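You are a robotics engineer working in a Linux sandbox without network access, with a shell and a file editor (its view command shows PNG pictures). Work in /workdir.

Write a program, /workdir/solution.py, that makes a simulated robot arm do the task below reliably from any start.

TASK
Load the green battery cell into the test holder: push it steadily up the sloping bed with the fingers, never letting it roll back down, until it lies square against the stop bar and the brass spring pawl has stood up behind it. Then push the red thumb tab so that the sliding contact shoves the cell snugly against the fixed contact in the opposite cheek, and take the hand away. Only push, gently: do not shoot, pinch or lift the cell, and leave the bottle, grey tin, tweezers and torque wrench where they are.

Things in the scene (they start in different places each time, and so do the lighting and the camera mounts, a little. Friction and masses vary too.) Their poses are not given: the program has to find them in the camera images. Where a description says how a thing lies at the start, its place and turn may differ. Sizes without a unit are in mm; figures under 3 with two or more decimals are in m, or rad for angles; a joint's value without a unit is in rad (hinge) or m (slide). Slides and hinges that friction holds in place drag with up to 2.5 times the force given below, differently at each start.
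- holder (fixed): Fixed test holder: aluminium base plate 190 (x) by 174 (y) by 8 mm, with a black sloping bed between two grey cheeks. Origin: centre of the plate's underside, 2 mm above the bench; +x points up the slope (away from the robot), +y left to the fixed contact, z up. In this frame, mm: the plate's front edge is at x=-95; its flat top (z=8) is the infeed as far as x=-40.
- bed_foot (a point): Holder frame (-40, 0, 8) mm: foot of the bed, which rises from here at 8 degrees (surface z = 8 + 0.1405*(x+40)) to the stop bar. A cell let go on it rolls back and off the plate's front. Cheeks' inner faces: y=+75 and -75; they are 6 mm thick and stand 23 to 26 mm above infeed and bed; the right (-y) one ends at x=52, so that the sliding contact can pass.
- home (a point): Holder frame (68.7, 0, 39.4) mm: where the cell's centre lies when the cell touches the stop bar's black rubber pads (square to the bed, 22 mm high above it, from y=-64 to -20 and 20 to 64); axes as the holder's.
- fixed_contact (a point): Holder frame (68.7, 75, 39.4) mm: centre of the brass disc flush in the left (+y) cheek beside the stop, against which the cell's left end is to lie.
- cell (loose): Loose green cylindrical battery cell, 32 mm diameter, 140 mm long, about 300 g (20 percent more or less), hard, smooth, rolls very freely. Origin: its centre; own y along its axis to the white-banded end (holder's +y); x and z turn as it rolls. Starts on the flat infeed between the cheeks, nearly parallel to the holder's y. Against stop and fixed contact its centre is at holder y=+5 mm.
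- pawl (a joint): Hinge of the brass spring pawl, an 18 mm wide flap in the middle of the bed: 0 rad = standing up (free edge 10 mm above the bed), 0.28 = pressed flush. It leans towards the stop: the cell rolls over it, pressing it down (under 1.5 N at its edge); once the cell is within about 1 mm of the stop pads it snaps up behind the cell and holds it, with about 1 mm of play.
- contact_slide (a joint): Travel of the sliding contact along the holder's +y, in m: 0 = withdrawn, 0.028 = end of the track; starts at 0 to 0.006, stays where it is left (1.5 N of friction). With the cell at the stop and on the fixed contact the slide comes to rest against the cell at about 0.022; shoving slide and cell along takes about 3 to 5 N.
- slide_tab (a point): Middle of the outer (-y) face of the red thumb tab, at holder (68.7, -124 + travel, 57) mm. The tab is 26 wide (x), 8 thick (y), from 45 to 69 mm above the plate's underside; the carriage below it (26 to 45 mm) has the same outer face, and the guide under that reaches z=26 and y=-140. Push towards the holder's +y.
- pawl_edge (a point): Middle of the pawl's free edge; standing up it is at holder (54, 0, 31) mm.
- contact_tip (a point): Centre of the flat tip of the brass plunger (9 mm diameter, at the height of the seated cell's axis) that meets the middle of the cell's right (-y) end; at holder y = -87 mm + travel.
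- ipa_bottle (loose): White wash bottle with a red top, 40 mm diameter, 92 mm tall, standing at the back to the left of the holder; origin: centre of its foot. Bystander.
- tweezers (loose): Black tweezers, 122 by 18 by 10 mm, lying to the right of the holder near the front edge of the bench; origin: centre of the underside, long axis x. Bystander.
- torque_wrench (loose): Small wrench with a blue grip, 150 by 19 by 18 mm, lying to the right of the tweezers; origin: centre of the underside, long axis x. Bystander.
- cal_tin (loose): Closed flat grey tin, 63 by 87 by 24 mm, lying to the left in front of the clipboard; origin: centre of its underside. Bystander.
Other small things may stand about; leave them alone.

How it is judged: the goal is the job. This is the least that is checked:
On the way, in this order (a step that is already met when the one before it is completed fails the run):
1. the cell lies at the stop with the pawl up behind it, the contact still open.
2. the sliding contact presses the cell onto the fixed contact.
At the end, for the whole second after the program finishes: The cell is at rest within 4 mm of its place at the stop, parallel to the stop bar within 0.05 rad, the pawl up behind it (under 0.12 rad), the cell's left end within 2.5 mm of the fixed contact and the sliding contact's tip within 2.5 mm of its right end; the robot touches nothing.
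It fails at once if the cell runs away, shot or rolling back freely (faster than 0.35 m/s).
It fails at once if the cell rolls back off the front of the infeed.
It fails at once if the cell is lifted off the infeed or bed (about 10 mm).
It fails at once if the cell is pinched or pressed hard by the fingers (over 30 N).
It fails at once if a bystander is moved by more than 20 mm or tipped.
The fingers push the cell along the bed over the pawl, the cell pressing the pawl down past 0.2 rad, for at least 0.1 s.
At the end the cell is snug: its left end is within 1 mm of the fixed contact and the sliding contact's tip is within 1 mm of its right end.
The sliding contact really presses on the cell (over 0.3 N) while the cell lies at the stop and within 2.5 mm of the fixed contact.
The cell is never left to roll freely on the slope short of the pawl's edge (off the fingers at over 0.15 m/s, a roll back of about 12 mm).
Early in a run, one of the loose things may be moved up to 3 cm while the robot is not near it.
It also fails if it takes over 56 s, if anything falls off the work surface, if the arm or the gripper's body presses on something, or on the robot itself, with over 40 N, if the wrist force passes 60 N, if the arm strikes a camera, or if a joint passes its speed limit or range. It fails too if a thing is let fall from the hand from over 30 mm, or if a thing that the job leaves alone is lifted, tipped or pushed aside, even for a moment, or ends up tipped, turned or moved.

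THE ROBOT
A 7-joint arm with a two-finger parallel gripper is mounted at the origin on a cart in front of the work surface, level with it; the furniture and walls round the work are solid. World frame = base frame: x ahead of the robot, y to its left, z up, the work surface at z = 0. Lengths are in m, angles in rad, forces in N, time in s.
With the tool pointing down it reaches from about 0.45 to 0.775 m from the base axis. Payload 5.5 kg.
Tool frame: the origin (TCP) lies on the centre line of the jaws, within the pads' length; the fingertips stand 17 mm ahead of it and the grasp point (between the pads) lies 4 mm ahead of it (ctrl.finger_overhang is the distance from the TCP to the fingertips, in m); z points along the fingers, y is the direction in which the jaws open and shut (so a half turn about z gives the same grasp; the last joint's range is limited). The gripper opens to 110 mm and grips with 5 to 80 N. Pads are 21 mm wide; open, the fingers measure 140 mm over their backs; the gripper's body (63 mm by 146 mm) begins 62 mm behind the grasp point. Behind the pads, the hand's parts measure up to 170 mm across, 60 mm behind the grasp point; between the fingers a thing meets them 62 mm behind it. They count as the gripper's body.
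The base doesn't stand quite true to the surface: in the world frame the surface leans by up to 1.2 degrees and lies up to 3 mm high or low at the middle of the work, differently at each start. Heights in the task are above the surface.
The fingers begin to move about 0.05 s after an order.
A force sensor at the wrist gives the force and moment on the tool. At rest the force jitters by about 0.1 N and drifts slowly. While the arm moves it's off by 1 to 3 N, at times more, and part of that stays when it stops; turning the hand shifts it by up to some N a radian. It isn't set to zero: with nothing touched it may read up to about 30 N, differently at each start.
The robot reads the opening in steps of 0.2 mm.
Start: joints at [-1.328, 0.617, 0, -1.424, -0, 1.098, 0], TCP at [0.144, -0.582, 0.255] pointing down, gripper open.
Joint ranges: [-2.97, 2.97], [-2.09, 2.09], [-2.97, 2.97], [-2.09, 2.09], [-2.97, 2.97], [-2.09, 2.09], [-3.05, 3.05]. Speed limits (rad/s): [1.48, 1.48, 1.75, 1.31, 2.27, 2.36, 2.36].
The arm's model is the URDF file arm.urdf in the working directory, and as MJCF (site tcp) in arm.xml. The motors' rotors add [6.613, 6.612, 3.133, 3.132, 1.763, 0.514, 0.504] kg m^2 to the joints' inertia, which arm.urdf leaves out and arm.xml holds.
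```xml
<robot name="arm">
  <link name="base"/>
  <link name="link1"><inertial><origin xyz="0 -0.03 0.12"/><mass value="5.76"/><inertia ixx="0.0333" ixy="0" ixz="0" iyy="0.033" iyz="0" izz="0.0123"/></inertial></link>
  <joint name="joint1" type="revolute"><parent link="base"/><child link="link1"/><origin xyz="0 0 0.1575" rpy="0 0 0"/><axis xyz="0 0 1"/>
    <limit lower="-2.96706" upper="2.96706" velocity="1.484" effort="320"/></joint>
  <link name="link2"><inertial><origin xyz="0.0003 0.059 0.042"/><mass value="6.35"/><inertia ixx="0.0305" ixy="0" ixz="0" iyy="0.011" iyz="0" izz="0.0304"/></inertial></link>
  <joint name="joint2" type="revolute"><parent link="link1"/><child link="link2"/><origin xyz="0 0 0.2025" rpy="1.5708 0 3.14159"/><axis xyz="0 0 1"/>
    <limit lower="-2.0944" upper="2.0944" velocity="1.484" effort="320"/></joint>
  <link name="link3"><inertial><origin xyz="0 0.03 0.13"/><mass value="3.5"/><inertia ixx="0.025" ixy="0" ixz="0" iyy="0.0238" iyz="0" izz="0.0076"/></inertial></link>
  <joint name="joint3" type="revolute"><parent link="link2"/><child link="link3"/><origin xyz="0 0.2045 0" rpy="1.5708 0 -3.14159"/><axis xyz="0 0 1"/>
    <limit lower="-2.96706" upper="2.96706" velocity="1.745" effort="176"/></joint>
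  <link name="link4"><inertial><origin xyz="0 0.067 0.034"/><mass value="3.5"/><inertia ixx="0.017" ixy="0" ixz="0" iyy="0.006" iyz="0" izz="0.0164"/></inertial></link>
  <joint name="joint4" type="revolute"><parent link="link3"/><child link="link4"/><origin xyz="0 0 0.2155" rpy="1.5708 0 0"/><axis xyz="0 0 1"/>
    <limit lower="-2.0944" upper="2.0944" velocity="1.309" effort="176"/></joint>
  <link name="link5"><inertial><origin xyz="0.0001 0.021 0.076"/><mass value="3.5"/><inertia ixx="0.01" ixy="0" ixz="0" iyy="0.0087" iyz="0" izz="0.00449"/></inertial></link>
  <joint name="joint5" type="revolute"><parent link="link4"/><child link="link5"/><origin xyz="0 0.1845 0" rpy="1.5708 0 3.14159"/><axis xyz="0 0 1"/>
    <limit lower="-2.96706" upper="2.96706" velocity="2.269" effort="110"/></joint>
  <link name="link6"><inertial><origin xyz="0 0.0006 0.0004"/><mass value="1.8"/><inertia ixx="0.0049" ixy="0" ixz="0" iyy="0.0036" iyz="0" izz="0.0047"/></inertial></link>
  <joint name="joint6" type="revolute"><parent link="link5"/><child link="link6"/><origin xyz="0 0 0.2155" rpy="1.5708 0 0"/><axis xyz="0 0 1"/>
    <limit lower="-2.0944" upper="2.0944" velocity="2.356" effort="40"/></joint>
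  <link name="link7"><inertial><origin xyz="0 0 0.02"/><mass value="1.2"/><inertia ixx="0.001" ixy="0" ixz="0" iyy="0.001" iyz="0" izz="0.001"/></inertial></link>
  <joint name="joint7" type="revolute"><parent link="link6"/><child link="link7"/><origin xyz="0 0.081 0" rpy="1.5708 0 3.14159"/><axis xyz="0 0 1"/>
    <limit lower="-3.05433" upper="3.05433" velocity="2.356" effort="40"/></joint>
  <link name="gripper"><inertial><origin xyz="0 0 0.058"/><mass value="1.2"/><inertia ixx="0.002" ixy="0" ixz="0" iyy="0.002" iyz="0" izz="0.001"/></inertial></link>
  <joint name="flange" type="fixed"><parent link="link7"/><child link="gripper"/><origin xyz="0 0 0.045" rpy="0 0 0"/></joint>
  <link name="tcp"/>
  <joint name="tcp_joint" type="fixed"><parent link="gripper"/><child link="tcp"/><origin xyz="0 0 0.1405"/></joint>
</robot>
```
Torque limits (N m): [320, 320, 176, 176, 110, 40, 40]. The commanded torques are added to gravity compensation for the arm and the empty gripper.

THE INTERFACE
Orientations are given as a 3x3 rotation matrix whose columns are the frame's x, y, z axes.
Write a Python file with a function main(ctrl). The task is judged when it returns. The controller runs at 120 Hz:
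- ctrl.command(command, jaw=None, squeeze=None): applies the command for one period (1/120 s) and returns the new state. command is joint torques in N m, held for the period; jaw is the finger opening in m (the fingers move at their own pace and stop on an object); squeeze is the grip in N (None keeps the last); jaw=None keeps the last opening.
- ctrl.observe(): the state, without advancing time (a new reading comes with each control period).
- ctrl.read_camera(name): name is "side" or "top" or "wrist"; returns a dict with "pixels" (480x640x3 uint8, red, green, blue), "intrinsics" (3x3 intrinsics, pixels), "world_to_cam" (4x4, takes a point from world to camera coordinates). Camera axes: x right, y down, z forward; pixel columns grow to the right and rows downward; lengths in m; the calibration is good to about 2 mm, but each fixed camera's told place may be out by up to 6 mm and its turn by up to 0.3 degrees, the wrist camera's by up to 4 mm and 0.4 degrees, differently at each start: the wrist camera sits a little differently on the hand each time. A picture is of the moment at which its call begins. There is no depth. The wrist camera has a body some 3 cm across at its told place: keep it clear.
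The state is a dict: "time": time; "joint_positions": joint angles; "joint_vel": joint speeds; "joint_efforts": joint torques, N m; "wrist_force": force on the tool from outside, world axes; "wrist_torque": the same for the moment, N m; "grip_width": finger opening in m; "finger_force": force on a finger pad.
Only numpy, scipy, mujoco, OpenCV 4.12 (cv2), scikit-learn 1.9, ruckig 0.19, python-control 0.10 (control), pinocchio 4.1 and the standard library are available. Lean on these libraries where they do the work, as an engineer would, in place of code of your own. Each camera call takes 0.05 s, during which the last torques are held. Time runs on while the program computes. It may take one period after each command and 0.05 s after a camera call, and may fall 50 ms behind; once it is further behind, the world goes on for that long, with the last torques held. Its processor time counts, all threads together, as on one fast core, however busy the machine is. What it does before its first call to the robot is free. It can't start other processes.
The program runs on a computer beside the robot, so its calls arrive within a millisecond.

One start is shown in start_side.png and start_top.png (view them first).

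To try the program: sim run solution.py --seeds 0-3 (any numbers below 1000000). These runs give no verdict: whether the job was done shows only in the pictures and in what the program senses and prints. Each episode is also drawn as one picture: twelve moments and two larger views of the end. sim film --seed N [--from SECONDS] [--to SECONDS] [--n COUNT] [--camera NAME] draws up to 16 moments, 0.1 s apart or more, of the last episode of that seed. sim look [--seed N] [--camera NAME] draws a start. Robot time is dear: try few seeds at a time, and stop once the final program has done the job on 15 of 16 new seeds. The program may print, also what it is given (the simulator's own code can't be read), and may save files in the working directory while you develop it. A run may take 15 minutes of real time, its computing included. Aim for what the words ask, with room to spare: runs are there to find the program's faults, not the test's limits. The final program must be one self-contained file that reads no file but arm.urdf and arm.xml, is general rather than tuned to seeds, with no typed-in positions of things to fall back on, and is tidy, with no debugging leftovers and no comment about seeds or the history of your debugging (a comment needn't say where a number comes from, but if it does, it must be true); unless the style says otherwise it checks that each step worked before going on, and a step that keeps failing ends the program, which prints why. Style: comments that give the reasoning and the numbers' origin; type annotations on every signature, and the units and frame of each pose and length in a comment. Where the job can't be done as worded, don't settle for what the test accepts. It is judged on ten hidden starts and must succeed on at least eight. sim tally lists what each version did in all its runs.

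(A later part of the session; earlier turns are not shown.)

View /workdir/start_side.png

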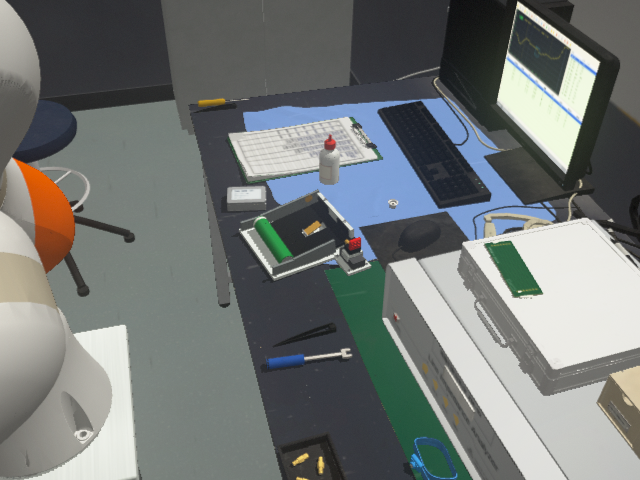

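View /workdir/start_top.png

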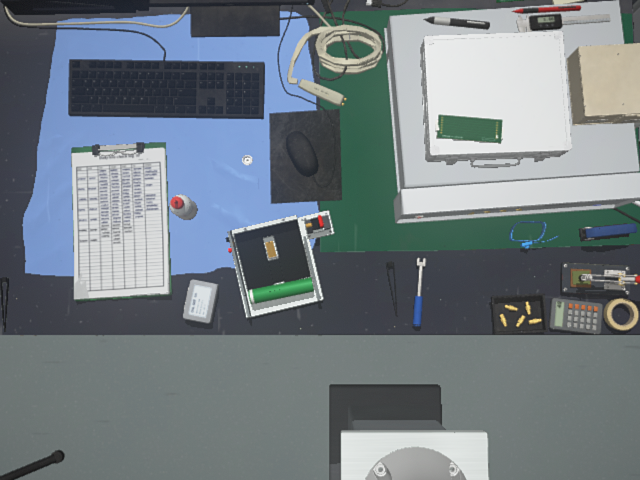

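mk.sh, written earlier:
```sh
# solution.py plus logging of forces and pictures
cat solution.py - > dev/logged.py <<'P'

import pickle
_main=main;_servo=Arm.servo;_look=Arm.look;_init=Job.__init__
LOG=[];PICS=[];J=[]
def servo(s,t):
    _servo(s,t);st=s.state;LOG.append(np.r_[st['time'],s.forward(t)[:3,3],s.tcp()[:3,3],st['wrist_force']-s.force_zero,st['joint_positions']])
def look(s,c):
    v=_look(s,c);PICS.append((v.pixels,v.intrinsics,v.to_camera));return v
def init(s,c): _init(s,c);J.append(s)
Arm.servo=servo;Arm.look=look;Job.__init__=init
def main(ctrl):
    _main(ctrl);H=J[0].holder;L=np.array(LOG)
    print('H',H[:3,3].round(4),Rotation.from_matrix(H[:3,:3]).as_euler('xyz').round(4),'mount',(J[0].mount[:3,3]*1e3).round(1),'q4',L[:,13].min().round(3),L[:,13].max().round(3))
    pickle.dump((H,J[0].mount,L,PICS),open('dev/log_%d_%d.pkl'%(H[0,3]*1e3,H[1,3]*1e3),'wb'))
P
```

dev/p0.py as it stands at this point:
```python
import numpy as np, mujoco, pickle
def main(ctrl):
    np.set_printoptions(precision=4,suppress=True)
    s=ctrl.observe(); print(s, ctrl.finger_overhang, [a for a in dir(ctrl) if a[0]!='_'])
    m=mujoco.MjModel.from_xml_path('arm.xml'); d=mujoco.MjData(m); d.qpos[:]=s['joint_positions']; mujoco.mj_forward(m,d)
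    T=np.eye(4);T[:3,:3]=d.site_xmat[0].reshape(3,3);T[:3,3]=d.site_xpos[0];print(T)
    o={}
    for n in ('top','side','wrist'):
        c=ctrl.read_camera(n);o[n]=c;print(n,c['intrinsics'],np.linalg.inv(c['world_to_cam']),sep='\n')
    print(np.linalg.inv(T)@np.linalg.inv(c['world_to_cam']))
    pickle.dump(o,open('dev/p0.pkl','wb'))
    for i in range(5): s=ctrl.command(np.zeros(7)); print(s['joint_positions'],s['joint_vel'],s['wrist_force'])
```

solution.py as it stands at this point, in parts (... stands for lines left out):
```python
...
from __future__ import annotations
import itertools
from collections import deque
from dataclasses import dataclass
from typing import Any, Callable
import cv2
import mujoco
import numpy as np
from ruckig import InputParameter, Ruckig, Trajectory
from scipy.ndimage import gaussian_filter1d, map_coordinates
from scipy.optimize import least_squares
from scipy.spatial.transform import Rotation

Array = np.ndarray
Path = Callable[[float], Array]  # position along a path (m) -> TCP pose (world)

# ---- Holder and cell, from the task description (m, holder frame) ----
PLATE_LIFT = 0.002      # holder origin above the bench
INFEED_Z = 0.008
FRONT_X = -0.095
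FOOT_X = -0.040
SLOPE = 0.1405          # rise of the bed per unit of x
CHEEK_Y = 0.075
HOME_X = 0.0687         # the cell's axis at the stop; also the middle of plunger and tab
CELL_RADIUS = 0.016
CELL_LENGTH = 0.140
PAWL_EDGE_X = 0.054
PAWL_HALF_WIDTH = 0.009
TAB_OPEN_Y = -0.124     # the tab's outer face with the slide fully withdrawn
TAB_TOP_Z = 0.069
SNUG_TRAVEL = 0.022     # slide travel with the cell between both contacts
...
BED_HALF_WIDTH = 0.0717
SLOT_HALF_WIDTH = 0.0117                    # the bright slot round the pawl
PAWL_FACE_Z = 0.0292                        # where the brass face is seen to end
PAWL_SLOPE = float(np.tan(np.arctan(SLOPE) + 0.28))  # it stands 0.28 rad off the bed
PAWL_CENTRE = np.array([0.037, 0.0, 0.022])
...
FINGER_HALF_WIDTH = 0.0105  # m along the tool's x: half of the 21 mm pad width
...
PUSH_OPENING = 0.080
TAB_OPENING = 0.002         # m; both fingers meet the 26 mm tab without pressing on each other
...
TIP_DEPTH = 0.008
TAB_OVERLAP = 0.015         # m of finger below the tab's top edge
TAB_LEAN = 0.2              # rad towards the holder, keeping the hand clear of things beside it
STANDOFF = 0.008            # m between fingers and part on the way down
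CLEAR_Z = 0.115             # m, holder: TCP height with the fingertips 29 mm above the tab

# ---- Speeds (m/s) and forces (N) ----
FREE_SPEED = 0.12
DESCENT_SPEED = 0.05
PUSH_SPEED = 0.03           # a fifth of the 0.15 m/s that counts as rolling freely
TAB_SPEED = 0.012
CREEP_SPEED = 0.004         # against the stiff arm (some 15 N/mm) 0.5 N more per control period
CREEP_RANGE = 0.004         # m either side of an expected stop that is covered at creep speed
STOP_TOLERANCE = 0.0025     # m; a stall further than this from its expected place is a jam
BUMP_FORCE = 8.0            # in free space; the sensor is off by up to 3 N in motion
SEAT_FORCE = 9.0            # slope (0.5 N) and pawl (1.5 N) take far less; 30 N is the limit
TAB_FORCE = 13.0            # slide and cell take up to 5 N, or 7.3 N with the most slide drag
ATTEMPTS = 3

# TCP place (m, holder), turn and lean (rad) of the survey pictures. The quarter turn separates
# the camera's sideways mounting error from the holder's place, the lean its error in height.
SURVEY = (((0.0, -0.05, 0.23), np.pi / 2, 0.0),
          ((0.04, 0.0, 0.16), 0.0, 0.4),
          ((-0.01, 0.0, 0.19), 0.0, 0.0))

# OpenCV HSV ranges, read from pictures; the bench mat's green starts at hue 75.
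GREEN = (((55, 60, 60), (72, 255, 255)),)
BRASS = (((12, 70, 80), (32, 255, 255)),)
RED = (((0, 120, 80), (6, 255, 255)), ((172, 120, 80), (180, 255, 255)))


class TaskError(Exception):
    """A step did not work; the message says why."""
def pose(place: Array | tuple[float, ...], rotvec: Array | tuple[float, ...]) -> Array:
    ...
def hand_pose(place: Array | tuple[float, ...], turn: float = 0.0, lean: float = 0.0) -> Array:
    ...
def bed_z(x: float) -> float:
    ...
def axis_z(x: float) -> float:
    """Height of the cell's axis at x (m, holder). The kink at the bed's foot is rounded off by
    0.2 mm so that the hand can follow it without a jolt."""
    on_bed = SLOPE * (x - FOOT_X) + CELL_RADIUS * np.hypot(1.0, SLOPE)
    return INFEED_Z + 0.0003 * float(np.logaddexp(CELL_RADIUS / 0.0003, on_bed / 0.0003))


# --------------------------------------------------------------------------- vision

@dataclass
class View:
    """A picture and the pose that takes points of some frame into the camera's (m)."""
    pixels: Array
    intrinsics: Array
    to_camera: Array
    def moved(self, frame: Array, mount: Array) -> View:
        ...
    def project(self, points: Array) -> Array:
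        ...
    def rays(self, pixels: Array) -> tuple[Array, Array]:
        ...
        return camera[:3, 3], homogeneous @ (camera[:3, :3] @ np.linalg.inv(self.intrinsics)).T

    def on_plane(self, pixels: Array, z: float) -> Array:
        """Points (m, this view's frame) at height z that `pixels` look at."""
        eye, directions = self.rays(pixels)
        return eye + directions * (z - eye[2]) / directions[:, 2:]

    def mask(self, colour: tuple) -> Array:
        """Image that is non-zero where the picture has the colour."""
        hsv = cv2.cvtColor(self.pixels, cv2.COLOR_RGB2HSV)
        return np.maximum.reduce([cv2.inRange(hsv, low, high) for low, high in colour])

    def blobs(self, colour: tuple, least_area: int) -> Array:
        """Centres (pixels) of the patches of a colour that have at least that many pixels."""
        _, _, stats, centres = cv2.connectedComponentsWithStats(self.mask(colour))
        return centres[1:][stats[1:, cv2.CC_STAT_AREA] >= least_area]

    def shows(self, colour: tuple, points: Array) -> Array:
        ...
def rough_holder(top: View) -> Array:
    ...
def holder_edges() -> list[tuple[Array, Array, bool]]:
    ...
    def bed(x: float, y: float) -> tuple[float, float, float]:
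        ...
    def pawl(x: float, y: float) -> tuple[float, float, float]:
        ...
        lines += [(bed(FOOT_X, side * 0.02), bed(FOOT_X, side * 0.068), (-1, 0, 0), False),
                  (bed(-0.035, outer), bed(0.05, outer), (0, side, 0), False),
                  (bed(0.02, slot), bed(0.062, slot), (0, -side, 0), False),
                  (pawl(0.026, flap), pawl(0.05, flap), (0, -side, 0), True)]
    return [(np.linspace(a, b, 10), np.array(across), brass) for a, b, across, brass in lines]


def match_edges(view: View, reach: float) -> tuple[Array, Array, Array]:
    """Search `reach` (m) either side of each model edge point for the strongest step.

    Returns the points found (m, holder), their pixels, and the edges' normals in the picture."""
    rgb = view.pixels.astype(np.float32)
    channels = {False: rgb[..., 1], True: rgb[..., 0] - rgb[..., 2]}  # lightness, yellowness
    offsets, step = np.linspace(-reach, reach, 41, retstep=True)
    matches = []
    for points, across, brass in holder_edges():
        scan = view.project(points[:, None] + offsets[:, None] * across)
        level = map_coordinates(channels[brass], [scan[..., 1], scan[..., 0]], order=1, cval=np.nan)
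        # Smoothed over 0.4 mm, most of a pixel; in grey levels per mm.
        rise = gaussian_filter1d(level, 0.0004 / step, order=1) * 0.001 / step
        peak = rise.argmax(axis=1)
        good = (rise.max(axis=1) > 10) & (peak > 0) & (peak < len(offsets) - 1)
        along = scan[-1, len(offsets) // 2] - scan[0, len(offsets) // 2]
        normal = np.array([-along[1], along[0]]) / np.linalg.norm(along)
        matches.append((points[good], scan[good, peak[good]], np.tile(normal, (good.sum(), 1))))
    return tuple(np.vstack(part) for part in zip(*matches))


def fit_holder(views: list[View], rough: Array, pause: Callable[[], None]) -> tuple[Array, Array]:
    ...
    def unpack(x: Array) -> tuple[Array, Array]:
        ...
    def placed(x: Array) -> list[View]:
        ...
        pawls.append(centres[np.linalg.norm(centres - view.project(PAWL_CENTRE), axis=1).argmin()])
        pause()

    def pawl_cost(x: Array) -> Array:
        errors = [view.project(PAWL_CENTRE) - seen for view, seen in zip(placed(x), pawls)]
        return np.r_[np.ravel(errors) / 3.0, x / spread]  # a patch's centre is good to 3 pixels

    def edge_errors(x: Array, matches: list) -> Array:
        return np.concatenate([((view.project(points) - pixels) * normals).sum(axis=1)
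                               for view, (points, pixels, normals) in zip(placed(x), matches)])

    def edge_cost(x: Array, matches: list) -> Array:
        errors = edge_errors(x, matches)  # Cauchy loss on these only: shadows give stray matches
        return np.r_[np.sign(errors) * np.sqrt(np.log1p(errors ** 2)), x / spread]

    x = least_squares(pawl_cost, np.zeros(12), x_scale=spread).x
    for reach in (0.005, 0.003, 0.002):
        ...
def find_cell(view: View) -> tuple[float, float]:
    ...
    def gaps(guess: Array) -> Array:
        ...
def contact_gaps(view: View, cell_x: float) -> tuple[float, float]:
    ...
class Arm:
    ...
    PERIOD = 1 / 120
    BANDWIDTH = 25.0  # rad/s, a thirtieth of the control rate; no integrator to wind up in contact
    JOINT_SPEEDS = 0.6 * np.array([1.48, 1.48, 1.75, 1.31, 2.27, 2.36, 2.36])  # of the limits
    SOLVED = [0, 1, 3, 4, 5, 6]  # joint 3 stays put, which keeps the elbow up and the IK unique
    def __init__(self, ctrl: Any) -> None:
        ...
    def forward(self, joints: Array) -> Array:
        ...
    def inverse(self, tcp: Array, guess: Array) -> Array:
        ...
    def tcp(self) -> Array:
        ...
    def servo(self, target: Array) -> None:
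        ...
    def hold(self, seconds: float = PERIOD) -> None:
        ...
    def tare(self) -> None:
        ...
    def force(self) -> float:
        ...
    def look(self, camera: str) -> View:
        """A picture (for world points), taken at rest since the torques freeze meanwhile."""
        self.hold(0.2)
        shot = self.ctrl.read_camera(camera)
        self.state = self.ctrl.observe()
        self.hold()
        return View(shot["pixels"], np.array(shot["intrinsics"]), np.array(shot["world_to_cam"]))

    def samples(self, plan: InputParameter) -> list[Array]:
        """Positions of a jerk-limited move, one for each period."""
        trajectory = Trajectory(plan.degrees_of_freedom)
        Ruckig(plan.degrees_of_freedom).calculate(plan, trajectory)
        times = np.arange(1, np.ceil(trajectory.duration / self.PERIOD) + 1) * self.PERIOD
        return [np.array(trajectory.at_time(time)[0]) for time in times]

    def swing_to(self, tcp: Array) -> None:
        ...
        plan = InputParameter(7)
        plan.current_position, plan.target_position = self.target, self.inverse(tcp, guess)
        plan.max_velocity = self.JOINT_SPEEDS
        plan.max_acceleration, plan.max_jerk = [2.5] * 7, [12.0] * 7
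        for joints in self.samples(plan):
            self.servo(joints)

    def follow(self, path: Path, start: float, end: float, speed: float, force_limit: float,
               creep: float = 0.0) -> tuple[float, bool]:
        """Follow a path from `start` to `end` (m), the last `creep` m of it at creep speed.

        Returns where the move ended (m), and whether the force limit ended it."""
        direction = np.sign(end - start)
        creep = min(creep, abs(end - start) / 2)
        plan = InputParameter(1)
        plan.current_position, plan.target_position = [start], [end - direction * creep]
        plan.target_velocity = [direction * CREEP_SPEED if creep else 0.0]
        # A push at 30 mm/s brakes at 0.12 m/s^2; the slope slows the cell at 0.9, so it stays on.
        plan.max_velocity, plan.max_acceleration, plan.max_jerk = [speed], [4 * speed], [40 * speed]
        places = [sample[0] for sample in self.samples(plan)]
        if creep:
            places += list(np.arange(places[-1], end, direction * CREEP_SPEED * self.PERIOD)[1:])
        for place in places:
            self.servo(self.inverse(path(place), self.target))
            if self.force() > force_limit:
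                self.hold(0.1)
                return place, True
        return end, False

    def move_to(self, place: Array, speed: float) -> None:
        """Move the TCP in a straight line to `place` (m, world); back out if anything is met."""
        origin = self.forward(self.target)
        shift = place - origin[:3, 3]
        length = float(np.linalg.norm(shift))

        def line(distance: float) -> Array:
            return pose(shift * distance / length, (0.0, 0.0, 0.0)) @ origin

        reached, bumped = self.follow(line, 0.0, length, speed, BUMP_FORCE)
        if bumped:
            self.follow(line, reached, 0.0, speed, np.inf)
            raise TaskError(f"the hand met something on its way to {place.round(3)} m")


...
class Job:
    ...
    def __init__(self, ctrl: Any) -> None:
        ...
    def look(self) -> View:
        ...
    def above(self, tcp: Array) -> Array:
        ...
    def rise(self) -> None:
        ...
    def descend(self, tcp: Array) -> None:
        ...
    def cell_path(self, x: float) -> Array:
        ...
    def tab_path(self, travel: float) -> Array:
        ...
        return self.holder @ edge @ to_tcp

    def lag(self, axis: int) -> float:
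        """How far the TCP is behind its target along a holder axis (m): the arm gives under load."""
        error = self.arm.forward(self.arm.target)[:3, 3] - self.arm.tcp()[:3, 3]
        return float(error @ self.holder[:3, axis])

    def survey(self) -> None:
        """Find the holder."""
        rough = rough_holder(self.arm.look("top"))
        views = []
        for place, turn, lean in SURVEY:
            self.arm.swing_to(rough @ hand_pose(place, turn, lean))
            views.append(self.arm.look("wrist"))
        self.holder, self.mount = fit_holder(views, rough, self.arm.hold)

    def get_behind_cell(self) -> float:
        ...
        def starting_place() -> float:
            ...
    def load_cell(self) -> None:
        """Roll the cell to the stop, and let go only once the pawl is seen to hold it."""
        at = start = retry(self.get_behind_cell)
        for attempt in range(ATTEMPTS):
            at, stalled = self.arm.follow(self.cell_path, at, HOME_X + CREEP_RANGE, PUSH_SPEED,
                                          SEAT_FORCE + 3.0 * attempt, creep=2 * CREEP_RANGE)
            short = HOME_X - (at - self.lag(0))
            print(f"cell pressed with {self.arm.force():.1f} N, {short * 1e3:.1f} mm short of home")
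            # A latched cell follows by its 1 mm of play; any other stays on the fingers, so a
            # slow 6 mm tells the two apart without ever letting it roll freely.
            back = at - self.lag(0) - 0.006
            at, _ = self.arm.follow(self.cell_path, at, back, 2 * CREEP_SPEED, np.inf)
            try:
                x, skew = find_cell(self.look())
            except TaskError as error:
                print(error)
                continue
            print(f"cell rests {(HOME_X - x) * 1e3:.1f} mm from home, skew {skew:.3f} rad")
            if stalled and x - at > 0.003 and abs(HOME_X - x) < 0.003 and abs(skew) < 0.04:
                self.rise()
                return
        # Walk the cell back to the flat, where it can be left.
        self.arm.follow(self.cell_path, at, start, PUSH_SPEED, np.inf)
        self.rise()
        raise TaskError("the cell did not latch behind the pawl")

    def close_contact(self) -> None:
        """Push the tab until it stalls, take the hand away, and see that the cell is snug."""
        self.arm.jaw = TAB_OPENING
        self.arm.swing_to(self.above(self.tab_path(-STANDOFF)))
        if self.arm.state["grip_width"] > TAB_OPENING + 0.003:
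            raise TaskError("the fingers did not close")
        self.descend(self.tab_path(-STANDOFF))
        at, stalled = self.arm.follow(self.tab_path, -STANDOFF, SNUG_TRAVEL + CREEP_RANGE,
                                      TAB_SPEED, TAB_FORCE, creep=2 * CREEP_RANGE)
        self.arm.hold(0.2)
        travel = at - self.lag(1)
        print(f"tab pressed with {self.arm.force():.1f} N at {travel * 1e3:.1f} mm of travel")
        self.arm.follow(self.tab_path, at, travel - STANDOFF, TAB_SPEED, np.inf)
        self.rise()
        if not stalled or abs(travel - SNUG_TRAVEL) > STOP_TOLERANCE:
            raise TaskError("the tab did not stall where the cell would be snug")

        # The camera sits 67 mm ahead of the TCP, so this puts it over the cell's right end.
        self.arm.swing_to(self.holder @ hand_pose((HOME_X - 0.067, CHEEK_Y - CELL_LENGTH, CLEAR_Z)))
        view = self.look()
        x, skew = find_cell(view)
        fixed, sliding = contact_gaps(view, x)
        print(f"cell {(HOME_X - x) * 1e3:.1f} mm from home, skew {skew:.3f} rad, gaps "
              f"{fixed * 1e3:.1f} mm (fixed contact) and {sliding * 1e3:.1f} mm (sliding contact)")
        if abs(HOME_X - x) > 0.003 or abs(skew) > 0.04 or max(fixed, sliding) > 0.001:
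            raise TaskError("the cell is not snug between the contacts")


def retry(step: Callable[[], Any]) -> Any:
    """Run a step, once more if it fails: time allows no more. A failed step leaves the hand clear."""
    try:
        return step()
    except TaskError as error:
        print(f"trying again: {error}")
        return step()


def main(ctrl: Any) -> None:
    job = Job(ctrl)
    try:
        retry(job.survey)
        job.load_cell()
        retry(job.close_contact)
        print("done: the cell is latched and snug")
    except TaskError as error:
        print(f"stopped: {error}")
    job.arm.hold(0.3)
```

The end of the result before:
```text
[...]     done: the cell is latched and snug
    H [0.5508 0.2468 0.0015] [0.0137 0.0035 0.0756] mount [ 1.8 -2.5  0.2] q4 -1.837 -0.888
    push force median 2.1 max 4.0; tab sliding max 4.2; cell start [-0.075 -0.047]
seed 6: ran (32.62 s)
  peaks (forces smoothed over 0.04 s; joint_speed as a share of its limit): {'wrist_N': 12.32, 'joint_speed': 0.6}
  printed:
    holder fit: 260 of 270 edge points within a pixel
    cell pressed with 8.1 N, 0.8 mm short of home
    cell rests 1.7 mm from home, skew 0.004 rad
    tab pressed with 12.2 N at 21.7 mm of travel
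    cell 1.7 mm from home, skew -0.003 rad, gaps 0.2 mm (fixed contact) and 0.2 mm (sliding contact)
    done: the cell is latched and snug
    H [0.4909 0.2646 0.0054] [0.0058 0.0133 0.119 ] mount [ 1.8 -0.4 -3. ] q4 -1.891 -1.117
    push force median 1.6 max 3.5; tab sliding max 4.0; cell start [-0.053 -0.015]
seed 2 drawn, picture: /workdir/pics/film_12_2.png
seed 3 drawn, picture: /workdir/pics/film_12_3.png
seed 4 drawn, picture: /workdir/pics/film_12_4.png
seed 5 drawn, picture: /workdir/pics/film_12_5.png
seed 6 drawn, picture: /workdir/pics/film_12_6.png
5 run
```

```bash
cd /workdir; python3 - <<'E'
s=open('solution.py').read()
def rep(a,b):
    global s
    assert s.count(a)==1,a
    s=s.replace(a,b)
a=s.index('    def follow(self');b=s.index('    def move_to(self')
s=s[:a]+'''    def track(self, path: Path, places: Array, force_limit: float) -> tuple[float, bool]:
        """Visit places (m) on a path, one for each period.

        Returns where the move ended (m), and whether the force limit (N) ended it."""
        for place in places:
            self.servo(self.inverse(path(place), self.target))
            if self.force() > force_limit:
                self.hold(0.1)
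                return place, True
        return places[-1], False

    def follow(self, path: Path, start: float, end: float, speed: float,
               force_limit: float = np.inf, end_speed: float = 0.0) -> tuple[float, bool]:
        """Go smoothly along a path from rest at `start` to `end` (m). Returns as `track` does."""
        plan = InputParameter(1)
        plan.current_position, plan.target_position = [start], [end]
        plan.target_velocity = [end_speed]
        # A push at 30 mm/s brakes at 0.12 m/s^2; the slope slows the cell at 0.9, so it stays on.
        plan.max_velocity, plan.max_acceleration, plan.max_jerk = [speed], [4 * speed], [40 * speed]
        return self.track(path, self.samples(plan)[:, 0], force_limit)

    def press(self, path: Path, start: float, stop: float, speed: float,
              force: float) -> tuple[float, bool]:
        """Push along a path from `start`, slowing to a creep near the expected `stop` (m), until
        the force (N) is felt there or the way is jammed before. Returns as `track` does."""
        slow_from = max(stop - CREEP_RANGE, start + 0.001)  # 1 mm is enough to reach creep speed
        at, jammed = self.follow(path, start, slow_from, speed, JAM_FORCE, CREEP_SPEED)
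        if jammed:
            return at, True
        step = CREEP_SPEED * self.PERIOD
        return self.track(path, np.arange(at + step, max(stop, at) + CREEP_RANGE + GIVE, step), force)

'''+s[b:]
rep('''def samples(self, plan: InputParameter) -> list[Array]:
        """Positions of a jerk-limited move, one for each period."""''','''def samples(self, plan: InputParameter) -> Array:
        """Positions of a jerk-limited move, one row for each period."""''')
rep('''        times = np.arange(1, np.ceil(trajectory.duration / self.PERIOD) + 1) * self.PERIOD
        return [np.array(trajectory.at_time(time)[0]) for time in times]''','''        times = np.arange(1, trajectory.duration // self.PERIOD + 2) * self.PERIOD
        return np.array([trajectory.at_time(time)[0] for time in times])''')
rep("self.follow(line, reached, 0.0, speed, np.inf)","self.follow(line, reached, 0.0, speed)")
rep('''            at, stalled = self.arm.follow(self.cell_path, at, HOME_X + CREEP_RANGE, PUSH_SPEED,
                                          SEAT_FORCE + 3.0 * attempt, creep=2 * CREEP_RANGE)
            short = HOME_X - (at - self.lag(0))
            print(f"cell pressed with {self.arm.force():.1f} N, {short * 1e3:.1f} mm short of home")
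''','''            at, stalled = self.arm.press(self.cell_path, at, HOME_X, PUSH_SPEED, force)
            reached = at - self.lag(0)
            print(f"cell pressed with {self.arm.force():.1f} N, "
                  f"{(HOME_X - reached) * 1e3:.1f} mm short of home")
''')
rep("for attempt in range(ATTEMPTS):","for force in SEAT_FORCES:")
rep('''            back = at - self.lag(0) - 0.006
            at, _ = self.arm.follow(self.cell_path, at, back, 2 * CREEP_SPEED, np.inf)
''','''            at, _ = self.arm.follow(self.cell_path, at, reached - 0.006, 2 * CREEP_SPEED)
''')
rep('''            if stalled and x - at > 0.003 and abs(HOME_X - x) < 0.003 and abs(skew) < 0.04:''',
'''            if stalled and x - at > 0.003 and is_home(x, skew):''')
rep("if abs(HOME_X - x) > 0.003 or abs(skew) > 0.04 or max(fixed, sliding) > 0.001:","if not is_home(x, skew) or max(fixed, sliding) > SNUG_GAP:")
rep("start, PUSH_SPEED, np.inf)","start, PUSH_SPEED)")
rep('''        at, stalled = self.arm.follow(self.tab_path, -STANDOFF, SNUG_TRAVEL + CREEP_RANGE,
                                      TAB_SPEED, TAB_FORCE, creep=2 * CREEP_RANGE)
''','''        at, stalled = self.arm.press(self.tab_path, -STANDOFF, SNUG_TRAVEL, TAB_SPEED, TAB_FORCE)
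''')
rep("TAB_SPEED, np.inf)","TAB_SPEED)")
rep("CREEP_SPEED = 0.004         # against the stiff arm (some 15 N/mm) 0.5 N more per control period",
    "CREEP_SPEED = 0.004         # at the arm's measured 4 to 6 N/mm, 0.2 N more per control period")
rep("STOP_TOLERANCE =","GIVE = 0.003                # m that the arm yields under the pressing forces\nSTOP_TOLERANCE =")
rep('''SEAT_FORCE = 9.0            # slope (0.5 N) and pawl (1.5 N) take far less; 30 N is the limit
''','''SEAT_FORCES = (9.0, 12.0, 15.0)  # one per try; slope, friction and pawl were measured at under 6 N
JAM_FORCE = 16.0            # on the way to a stop; leaves room to halt below the cell's 30 N limit
''')
rep("ATTEMPTS = 3\n",'''
# ---- What counts as done: the task's 4 mm and 0.05 rad less a margin, and its 1 mm ----
HOME_TOLERANCE = 0.003      # m
SKEW_TOLERANCE = 0.04       # rad
SNUG_GAP = 0.001            # m
''')
rep('''# --------------------------------------------------------------------------- vision
''','''def is_home(x: float, skew: float) -> bool:
    """Whether a cell at x (m, holder) with this skew (rad) lies square at the stop."""
    return abs(HOME_X - x) < HOME_TOLERANCE and abs(skew) < SKEW_TOLERANCE


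# --------------------------------------------------------------------------- vision
''')
rep('''    def survey(self) -> None:
        """Find the holder."""
        rough = rough_holder(self.arm.look("top"))
''','''    def survey(self, rough: Array) -> None:
        """Measure the holder with the wrist camera, given its rough pose (world)."""
''')
rep('''        retry(job.survey)
''','''        rough = retry(lambda: rough_holder(job.arm.look("top")))
        retry(lambda: job.survey(rough))
''')
rep('''        retry(job.close_contact)
''','''        retry(job.close_contact)
        job.withdraw()
''')
rep('''between the contacts")

''','''between the contacts")

    def withdraw(self) -> None:
        """Take the hand well away, to where the survey ended."""
        self.arm.swing_to(self.holder @ hand_pose(*SURVEY[-1]))

''')
rep('''"""Run a step, once more if it fails: time allows no more. A failed step leaves the hand clear."""''','''"""Run a step, and once more if it fails; a second failure ends the job."""''')
rep('''def main(ctrl: Any) -> None:
''','''def main(ctrl: Any) -> None:
    """Do the job, or print why it could not be done."""
''')
s=s.replace("colour: tuple","colour: Colour").replace("matches: list)","matches: list[Matches])")
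rep("reach: float) -> tuple[Array, Array, Array]:","reach: float) -> Matches:")
rep("-> TCP pose (world)\n","""-> TCP pose (world)
Colour = tuple[tuple[tuple[int, int, int], tuple[int, int, int]], ...]  # (low, high) HSV ranges
Matches = tuple[Array, Array, Array]  # edge points (m, holder), their pixels, normals in the picture
""")
rep('''strongest step.

    Returns the points found (m, holder), their pixels, and the edges' normals in the picture."""''','strongest step."""')
open('solution.py','w').write(s)
E
awk 'length>100{print FILENAME": "FNR}' solution.py
for s in $(seq 20 49); do sim look --seed $s --camera top; done | awk '{print $2}' > dev/looks.txt
cat > dev/off2.py <<'E'
import sys,pickle;sys.path.insert(0,'.')
from solution import *
c=pickle.load(open('dev/p0.pkl','rb'))['top'];T=[]
for f in open('dev/looks.txt').read().split():
    im=cv2.imread(f);v=View(im[...,::-1].copy(),c['intrinsics'],c['world_to_cam']);H=rough_holder(v);h=v.moved(H,np.eye(4));hsv=cv2.cvtColor(im,cv2.COLOR_BGR2HSV);o=[]
    for col,p in((GREEN,(-.065,0,.024)),(BRASS,PAWL_CENTRE),(RED,(.0687,-.117,.069))):
        n,l,st,ce=cv2.connectedComponentsWithStats(v.mask(col));d=np.linalg.norm(ce-h.project(np.array(p)),axis=1);d[st[:,4]<15]=1e9;d[0]=1e9;i=d.argmin();o+=[int(st[i,4]),np.median(hsv[l==i],0).astype(int).tolist()]
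    print(H[:2,3].round(3),round(np.arctan2(H[1,0],H[0,0]),2),o);T.append(im[150:350,150:420])
cv2.imwrite('m.png',np.vstack([np.hstack(T[i:i+6]) for i in range(0,30,6)]))
E
python3 dev/off2.py
```

View /workdir/m.png

```text
solution.py: 30
solution.py: 477
solution.py: 538
[0.494 0.316] 0.18 [841, [69, 164, 176], 130, [20, 149, 224], 47, [1, 202, 204]]
[0.474 0.268] -0.06 [777, [69, 148, 140], 119, [19, 143, 209], 43, [1, 191, 196]]
[0.475 0.268] 0.21 [794, [69, 169, 180], 123, [23, 151, 233], 49, [1, 198, 221]]
[0.478 0.272] -0.05 [812, [68, 164, 155], 122, [20, 156, 212], 54, [1, 204, 174]]
[0.506 0.242] 0.14 [821, [69, 168, 197], 118, [19, 139, 217], 49, [1, 205, 227]]
[0.513 0.271] 0.06 [828, [69, 151, 152], 121, [20, 136, 191], 49, [1, 189, 196]]
[0.498 0.266] 0.25 [816, [69, 155, 145], 118, [20, 145, 207], 48, [1, 193, 202]]
[0.482 0.238] 0.05 [818, [68, 167, 139], 121, [20, 157, 202], 48, [1, 208, 205]]
[0.49  0.287] -0.04 [825, [70, 165, 143], 121, [21, 148, 181], 49, [0, 203, 212]]
[0.479 0.226] 0.04 [799, [68, 163, 148], 120, [20, 158, 215], 50, [1, 209, 217]]
[0.488 0.247] 0.17 [797, [69, 153, 136], 121, [21, 140, 201], 47, [1, 188, 190]]
[0.492 0.207] 0.14 [807, [69, 166, 140], 122, [19, 157, 198], 45, [1, 198, 205]]
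[0.454 0.309] 0.08 [816, [70, 172, 188], 117, [21, 147, 218], 48, [1, 204, 228]]
[0.441 0.278] 0.06 [814, [69, 169, 184], 123, [21, 150, 222], 45, [1, 201, 208]]
[0.49  0.307] 0.24 [813, [67, 149, 161], 122, [18, 142, 210], 46, [0, 182, 213]]
[0.47  0.228] 0.35 [804, [69, 143, 142], 118, [19, 136, 200], 48, [0, 172, 183]]
[0.455 0.288] 0.12 [820, [68, 158, 161], 122, [19, 148, 210], 47, [0, 191, 207]]
[0.475 0.233] 0.23 [799, [68, 167, 158], 117, [19, 153, 206], 53, [1, 202, 222]]
[0.45  0.292] 0.21 [858, [69, 156, 160], 127, [20, 145, 219], 46, [0, 188, 197]]
[0.489 0.285] 0.08 [803, [69, 167, 159], 125, [21, 152, 233], 49, [1, 203, 220]]
[0.488 0.282] -0.07 [806, [69, 153, 145], 129, [19, 143, 210], 50, [1, 186, 199]]
[0.477 0.328] 0.3 [838, [68, 150, 149], 119, [17, 140, 201], 38, [178, 155, 199]]
[0.467 0.271] 0.22 [821, [69, 152, 172], 118, [19, 137, 197], 44, [0, 184, 214]]
[0.487 0.224] 0.33 [800, [67, 163, 161], 117, [20, 158, 226], 49, [1, 207, 215]]
[0.474 0.209] 0.37 [823, [68, 166, 142], 126, [19, 157, 184], 52, [1, 207, 179]]
[0.465 0.235] 0.3 [822, [68, 165, 174], 124, [18, 152, 203], 49, [1, 207, 196]]
[0.486 0.246] 0.22 [852, [69, 161, 156], 127, [22, 152, 233], 45, [0, 196, 205]]
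[0.478 0.231] 0.0 [872, [69, 168, 161], 126, [19, 151, 217], 45, [1, 201, 186]]
[0.479 0.297] 0.26 [785, [67, 160, 143], 119, [18, 159, 202], 45, [1, 210, 208]]
[0.473 0.301] 0.18 [817, [69, 151, 148], 117, [21, 138, 191], 45, [0, 186, 181]]
```

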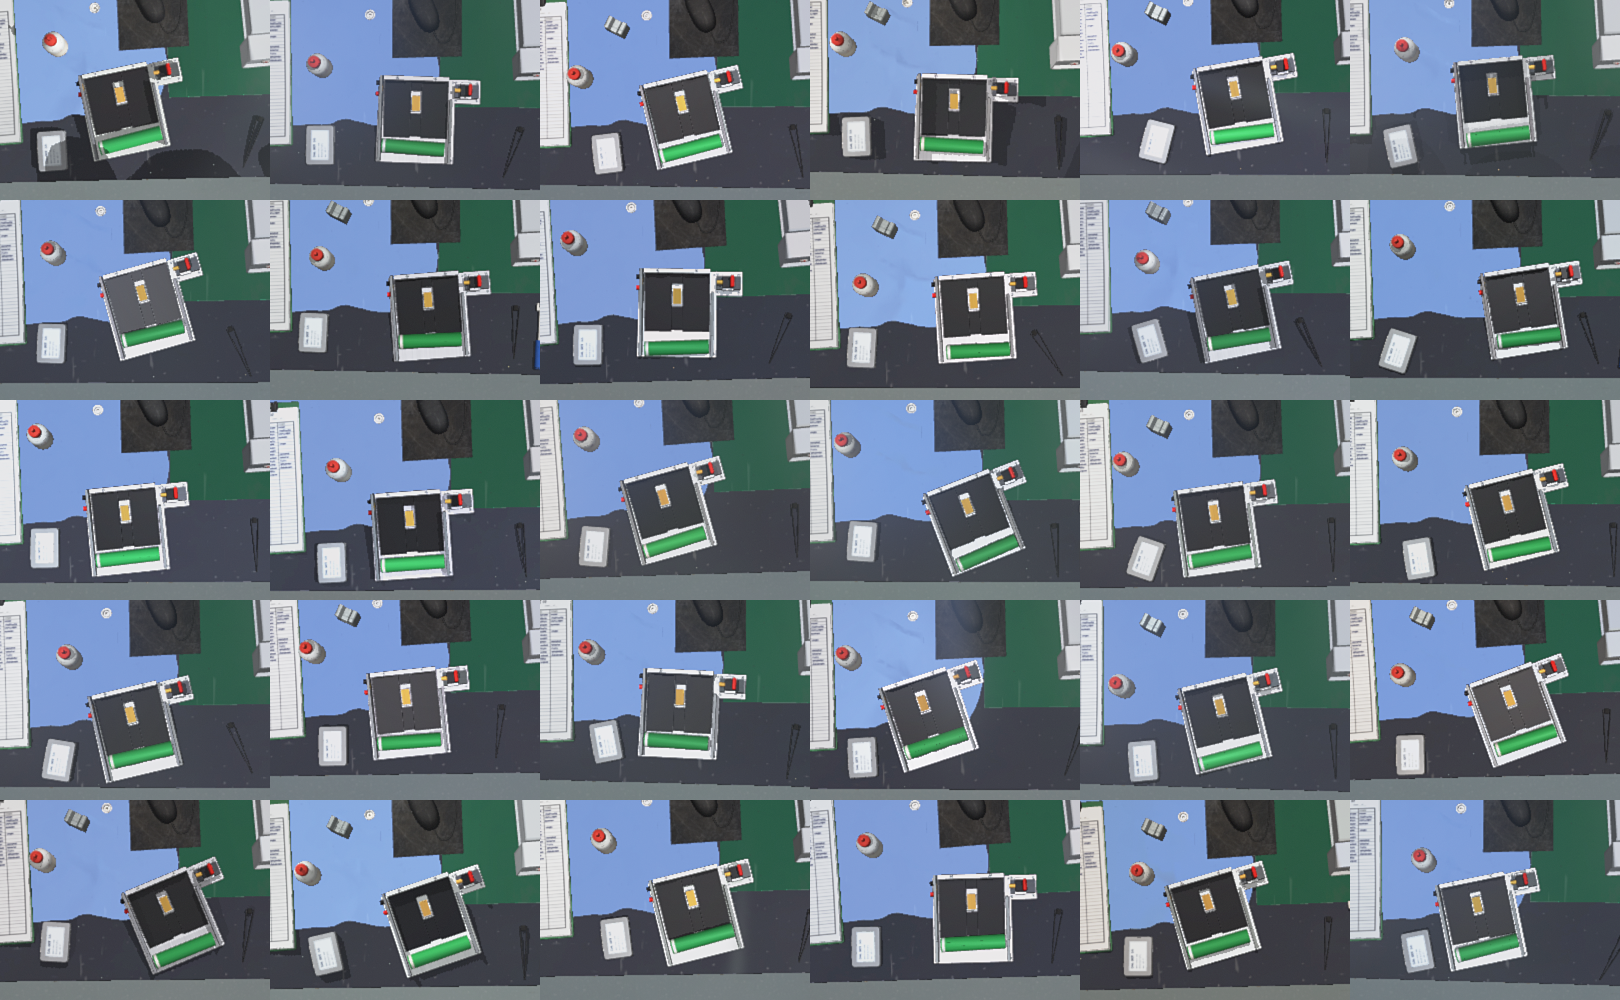

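```bash
cd /workdir; python3 - <<'E'
s=open('solution.py').read()
def rep(a,b):
    global s
    assert s.count(a)==1,a
    s=s.replace(a,b)
rep("read from pictures; the bench mat's green starts at hue 75.","wide round the hues seen in pictures: cell 67..70, brass 17..23, tab 178..2.")
rep("(72, 255, 255)","(80, 255, 255)")
rep("their pixels, normals in the picture","their pixels, image normals")
rep('''        return self.track(path, np.arange(at + step, max(stop, at) + CREEP_RANGE + GIVE, step), force)''','''        places = np.arange(at + step, max(stop, at) + CREEP_RANGE + GIVE, step)
        return self.track(path, places, force)''')
rep("How far the TCP is behind its target along a holder axis (m): the arm gives under load.","How far load holds the TCP back from its target along a holder axis (m).")
open('solution.py','w').write(s)
E
python3 dev/off2.py | cut -c1-20 | tr '\n' ';'; echo
cat > dev/off3.py <<'E'
import sys,pickle,glob;sys.path.insert(0,'.')
from solution import *
np.set_printoptions(precision=1,suppress=True,linewidth=200)
for f in sorted(glob.glob('dev/log_*.pkl')):
    H,M,L,P=pickle.load(open(f,'rb'));print(f)
    for p in P[-3:]:
        v=View(*p).moved(H,M);x,s=find_cell(v);hsv=cv2.cvtColor(v.pixels,cv2.COLOR_RGB2HSV);m=v.mask(GREEN)
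        n,l,st,c=cv2.connectedComponentsWithStats(m);u=v.project(np.array([x,-.03,axis_z(x)])).astype(int);m=(l==l[u[1],u[0]]).astype(np.uint8)
        ins=cv2.erode(m,np.ones((5,5)))>0;out=(cv2.dilate(m,np.ones((9,9)))>0)&~(cv2.dilate(m,np.ones((5,5)))>0)
        print('  %.1f %.3f'%(x*1e3,s),np.percentile(hsv[ins],[1,99],axis=0).T.ravel(),'outside S90',np.percentile(hsv[out&(hsv[...,2]>60)&(abs(hsv[...,0]-68.)<13)][:,1],90))
    print('  ',np.array(contact_gaps(v,x))*1e3)
E
python3 dev/off3.py
sh dev/mk.sh; cp dev/logged.py dev/fault.py; cat >> dev/fault.py <<'E'
_press=Arm.press;N=[0]
def press(s,path,start,stop,speed,force):
    N[0]+=1
    if N[0]==1: return s.follow(path,start,stop-.015,speed)[0],True
    if N[0]==3: return s.follow(path,start,stop-.002,speed)[0],True
    return _press(s,path,start,stop,speed,force)
Arm.press=press
E
sim run dev/fault.py --seeds 7
```

```text
[0.494 0.316] 0.18 [;[0.474 0.268] -0.06 ;[0.475 0.268] 0.21 [;[0.478 0.272] -0.05 ;[0.506 0.242] 0.14 [;[0.513 0.271] 0.06 [;[0.498 0.266] 0.25 [;[0.482 0.238] 0.05 [;[0.49  0.287] -0.04 ;[0.479 0.226] 0.04 [;[0.488 0.247] 0.17 [;[0.492 0.207] 0.14 [;[0.454 0.309] 0.08 [;[0.441 0.278] 0.06 [;[0.49  0.307] 0.24 [;[0.47  0.228] 0.35 [;[0.455 0.288] 0.12 [;[0.475 0.233] 0.23 [;[0.45  0.292] 0.21 [;[0.489 0.285] 0.08 [;[0.488 0.282] -0.07 ;[0.477 0.328] 0.3 [8;[0.467 0.271] 0.22 [;[0.487 0.224] 0.33 [;[0.474 0.209] 0.37 [;[0.465 0.235] 0.3 [8;[0.486 0.246] 0.22 [;[0.478 0.231] 0.0 [8;[0.479 0.297] 0.26 [;[0.473 0.301] 0.18 [;
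dev/log_490_264.pkl
  -52.5 -0.015 [ 68.  70. 148. 175. 119. 193.] outside S90 5.0
  67.0 0.004 [ 68.   70.  157.9 175.  112.  186. ] outside S90 6.0
  67.0 -0.003 [ 68.  70. 139. 178.  98. 193.] outside S90 8.0
   [0.2 0.2]
dev/log_498_257.pkl
  -68.5 -0.009 [ 63.  68.  95. 153. 127. 219.] outside S90 28.0
  67.0 0.000 [ 65.  75. 110. 169. 105. 191.] outside S90 37.0
  67.1 -0.000 [ 66.  68. 124. 164. 129. 193.] outside S90 53.0
   [0.2 0.3]
dev/log_499_288.pkl
  -61.1 -0.034 [ 67.  69. 127. 158. 111. 207.] outside S90 14.100000000000003
  67.5 -0.001 [ 66.  69. 128. 175.  92. 178.] outside S90 23.0
seed 7: ran (43.29 s)
  peaks (forces smoothed over 0.04 s; joint_speed as a share of its limit): {'wrist_N': 11.96, 'joint_speed': 0.6}
  printed:
    holder fit: 270 of 270 edge points within a pixel
    cell pressed with 2.1 N, 15.4 mm short of home
    cell rests 20.7 mm from home, skew 0.003 rad
    cell pressed with 11.2 N, 1.0 mm short of home
    cell rests 1.5 mm from home, skew -0.000 rad
    tab pressed with 2.7 N at 19.4 mm of travel
    trying again: the tab did not stall where the cell would be snug
    tab pressed with 12.2 N at 21.6 mm of travel
    cell 1.3 mm from home, skew 0.004 rad, gaps -0.1 mm (fixed contact) and 0.4 mm (sliding contact)
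    done: the cell is latched and snug
    H [0.5185 0.3124 0.0045] [ 0.0133 -0.0037  0.0537] mount [-0.5  0.5 -1.4] q4 -1.798 -0.9
    push force median 1.9 max 4.6; tab sliding max 5.0; cell start [-0.069  0.033]
seed 7 drawn, picture: /workdir/pics/film_13_7.png
1 run
Traceback (most recent call last):
  File "/workdir/dev/off3.py", line 10, in <module>
    print('  %.1f %.3f'%(x*1e3,s),np.percentile(hsv[ins],[1,99],axis=0).T.ravel(),'outside S90',np.percentile(hsv[out&(hsv[...,2]>60)&(abs(hsv[...,0]-68.)<13)][:,1],90))
                                                                                                ~~~~~~~~~~~~~^^^^^^^^^^^^^^^^^^^^^^^^^^^^^^^^^^^^^^^^^^^^^^^^^^^^^^^^^^^
IndexError: index 0 is out of bounds for axis 0 with size 0
```

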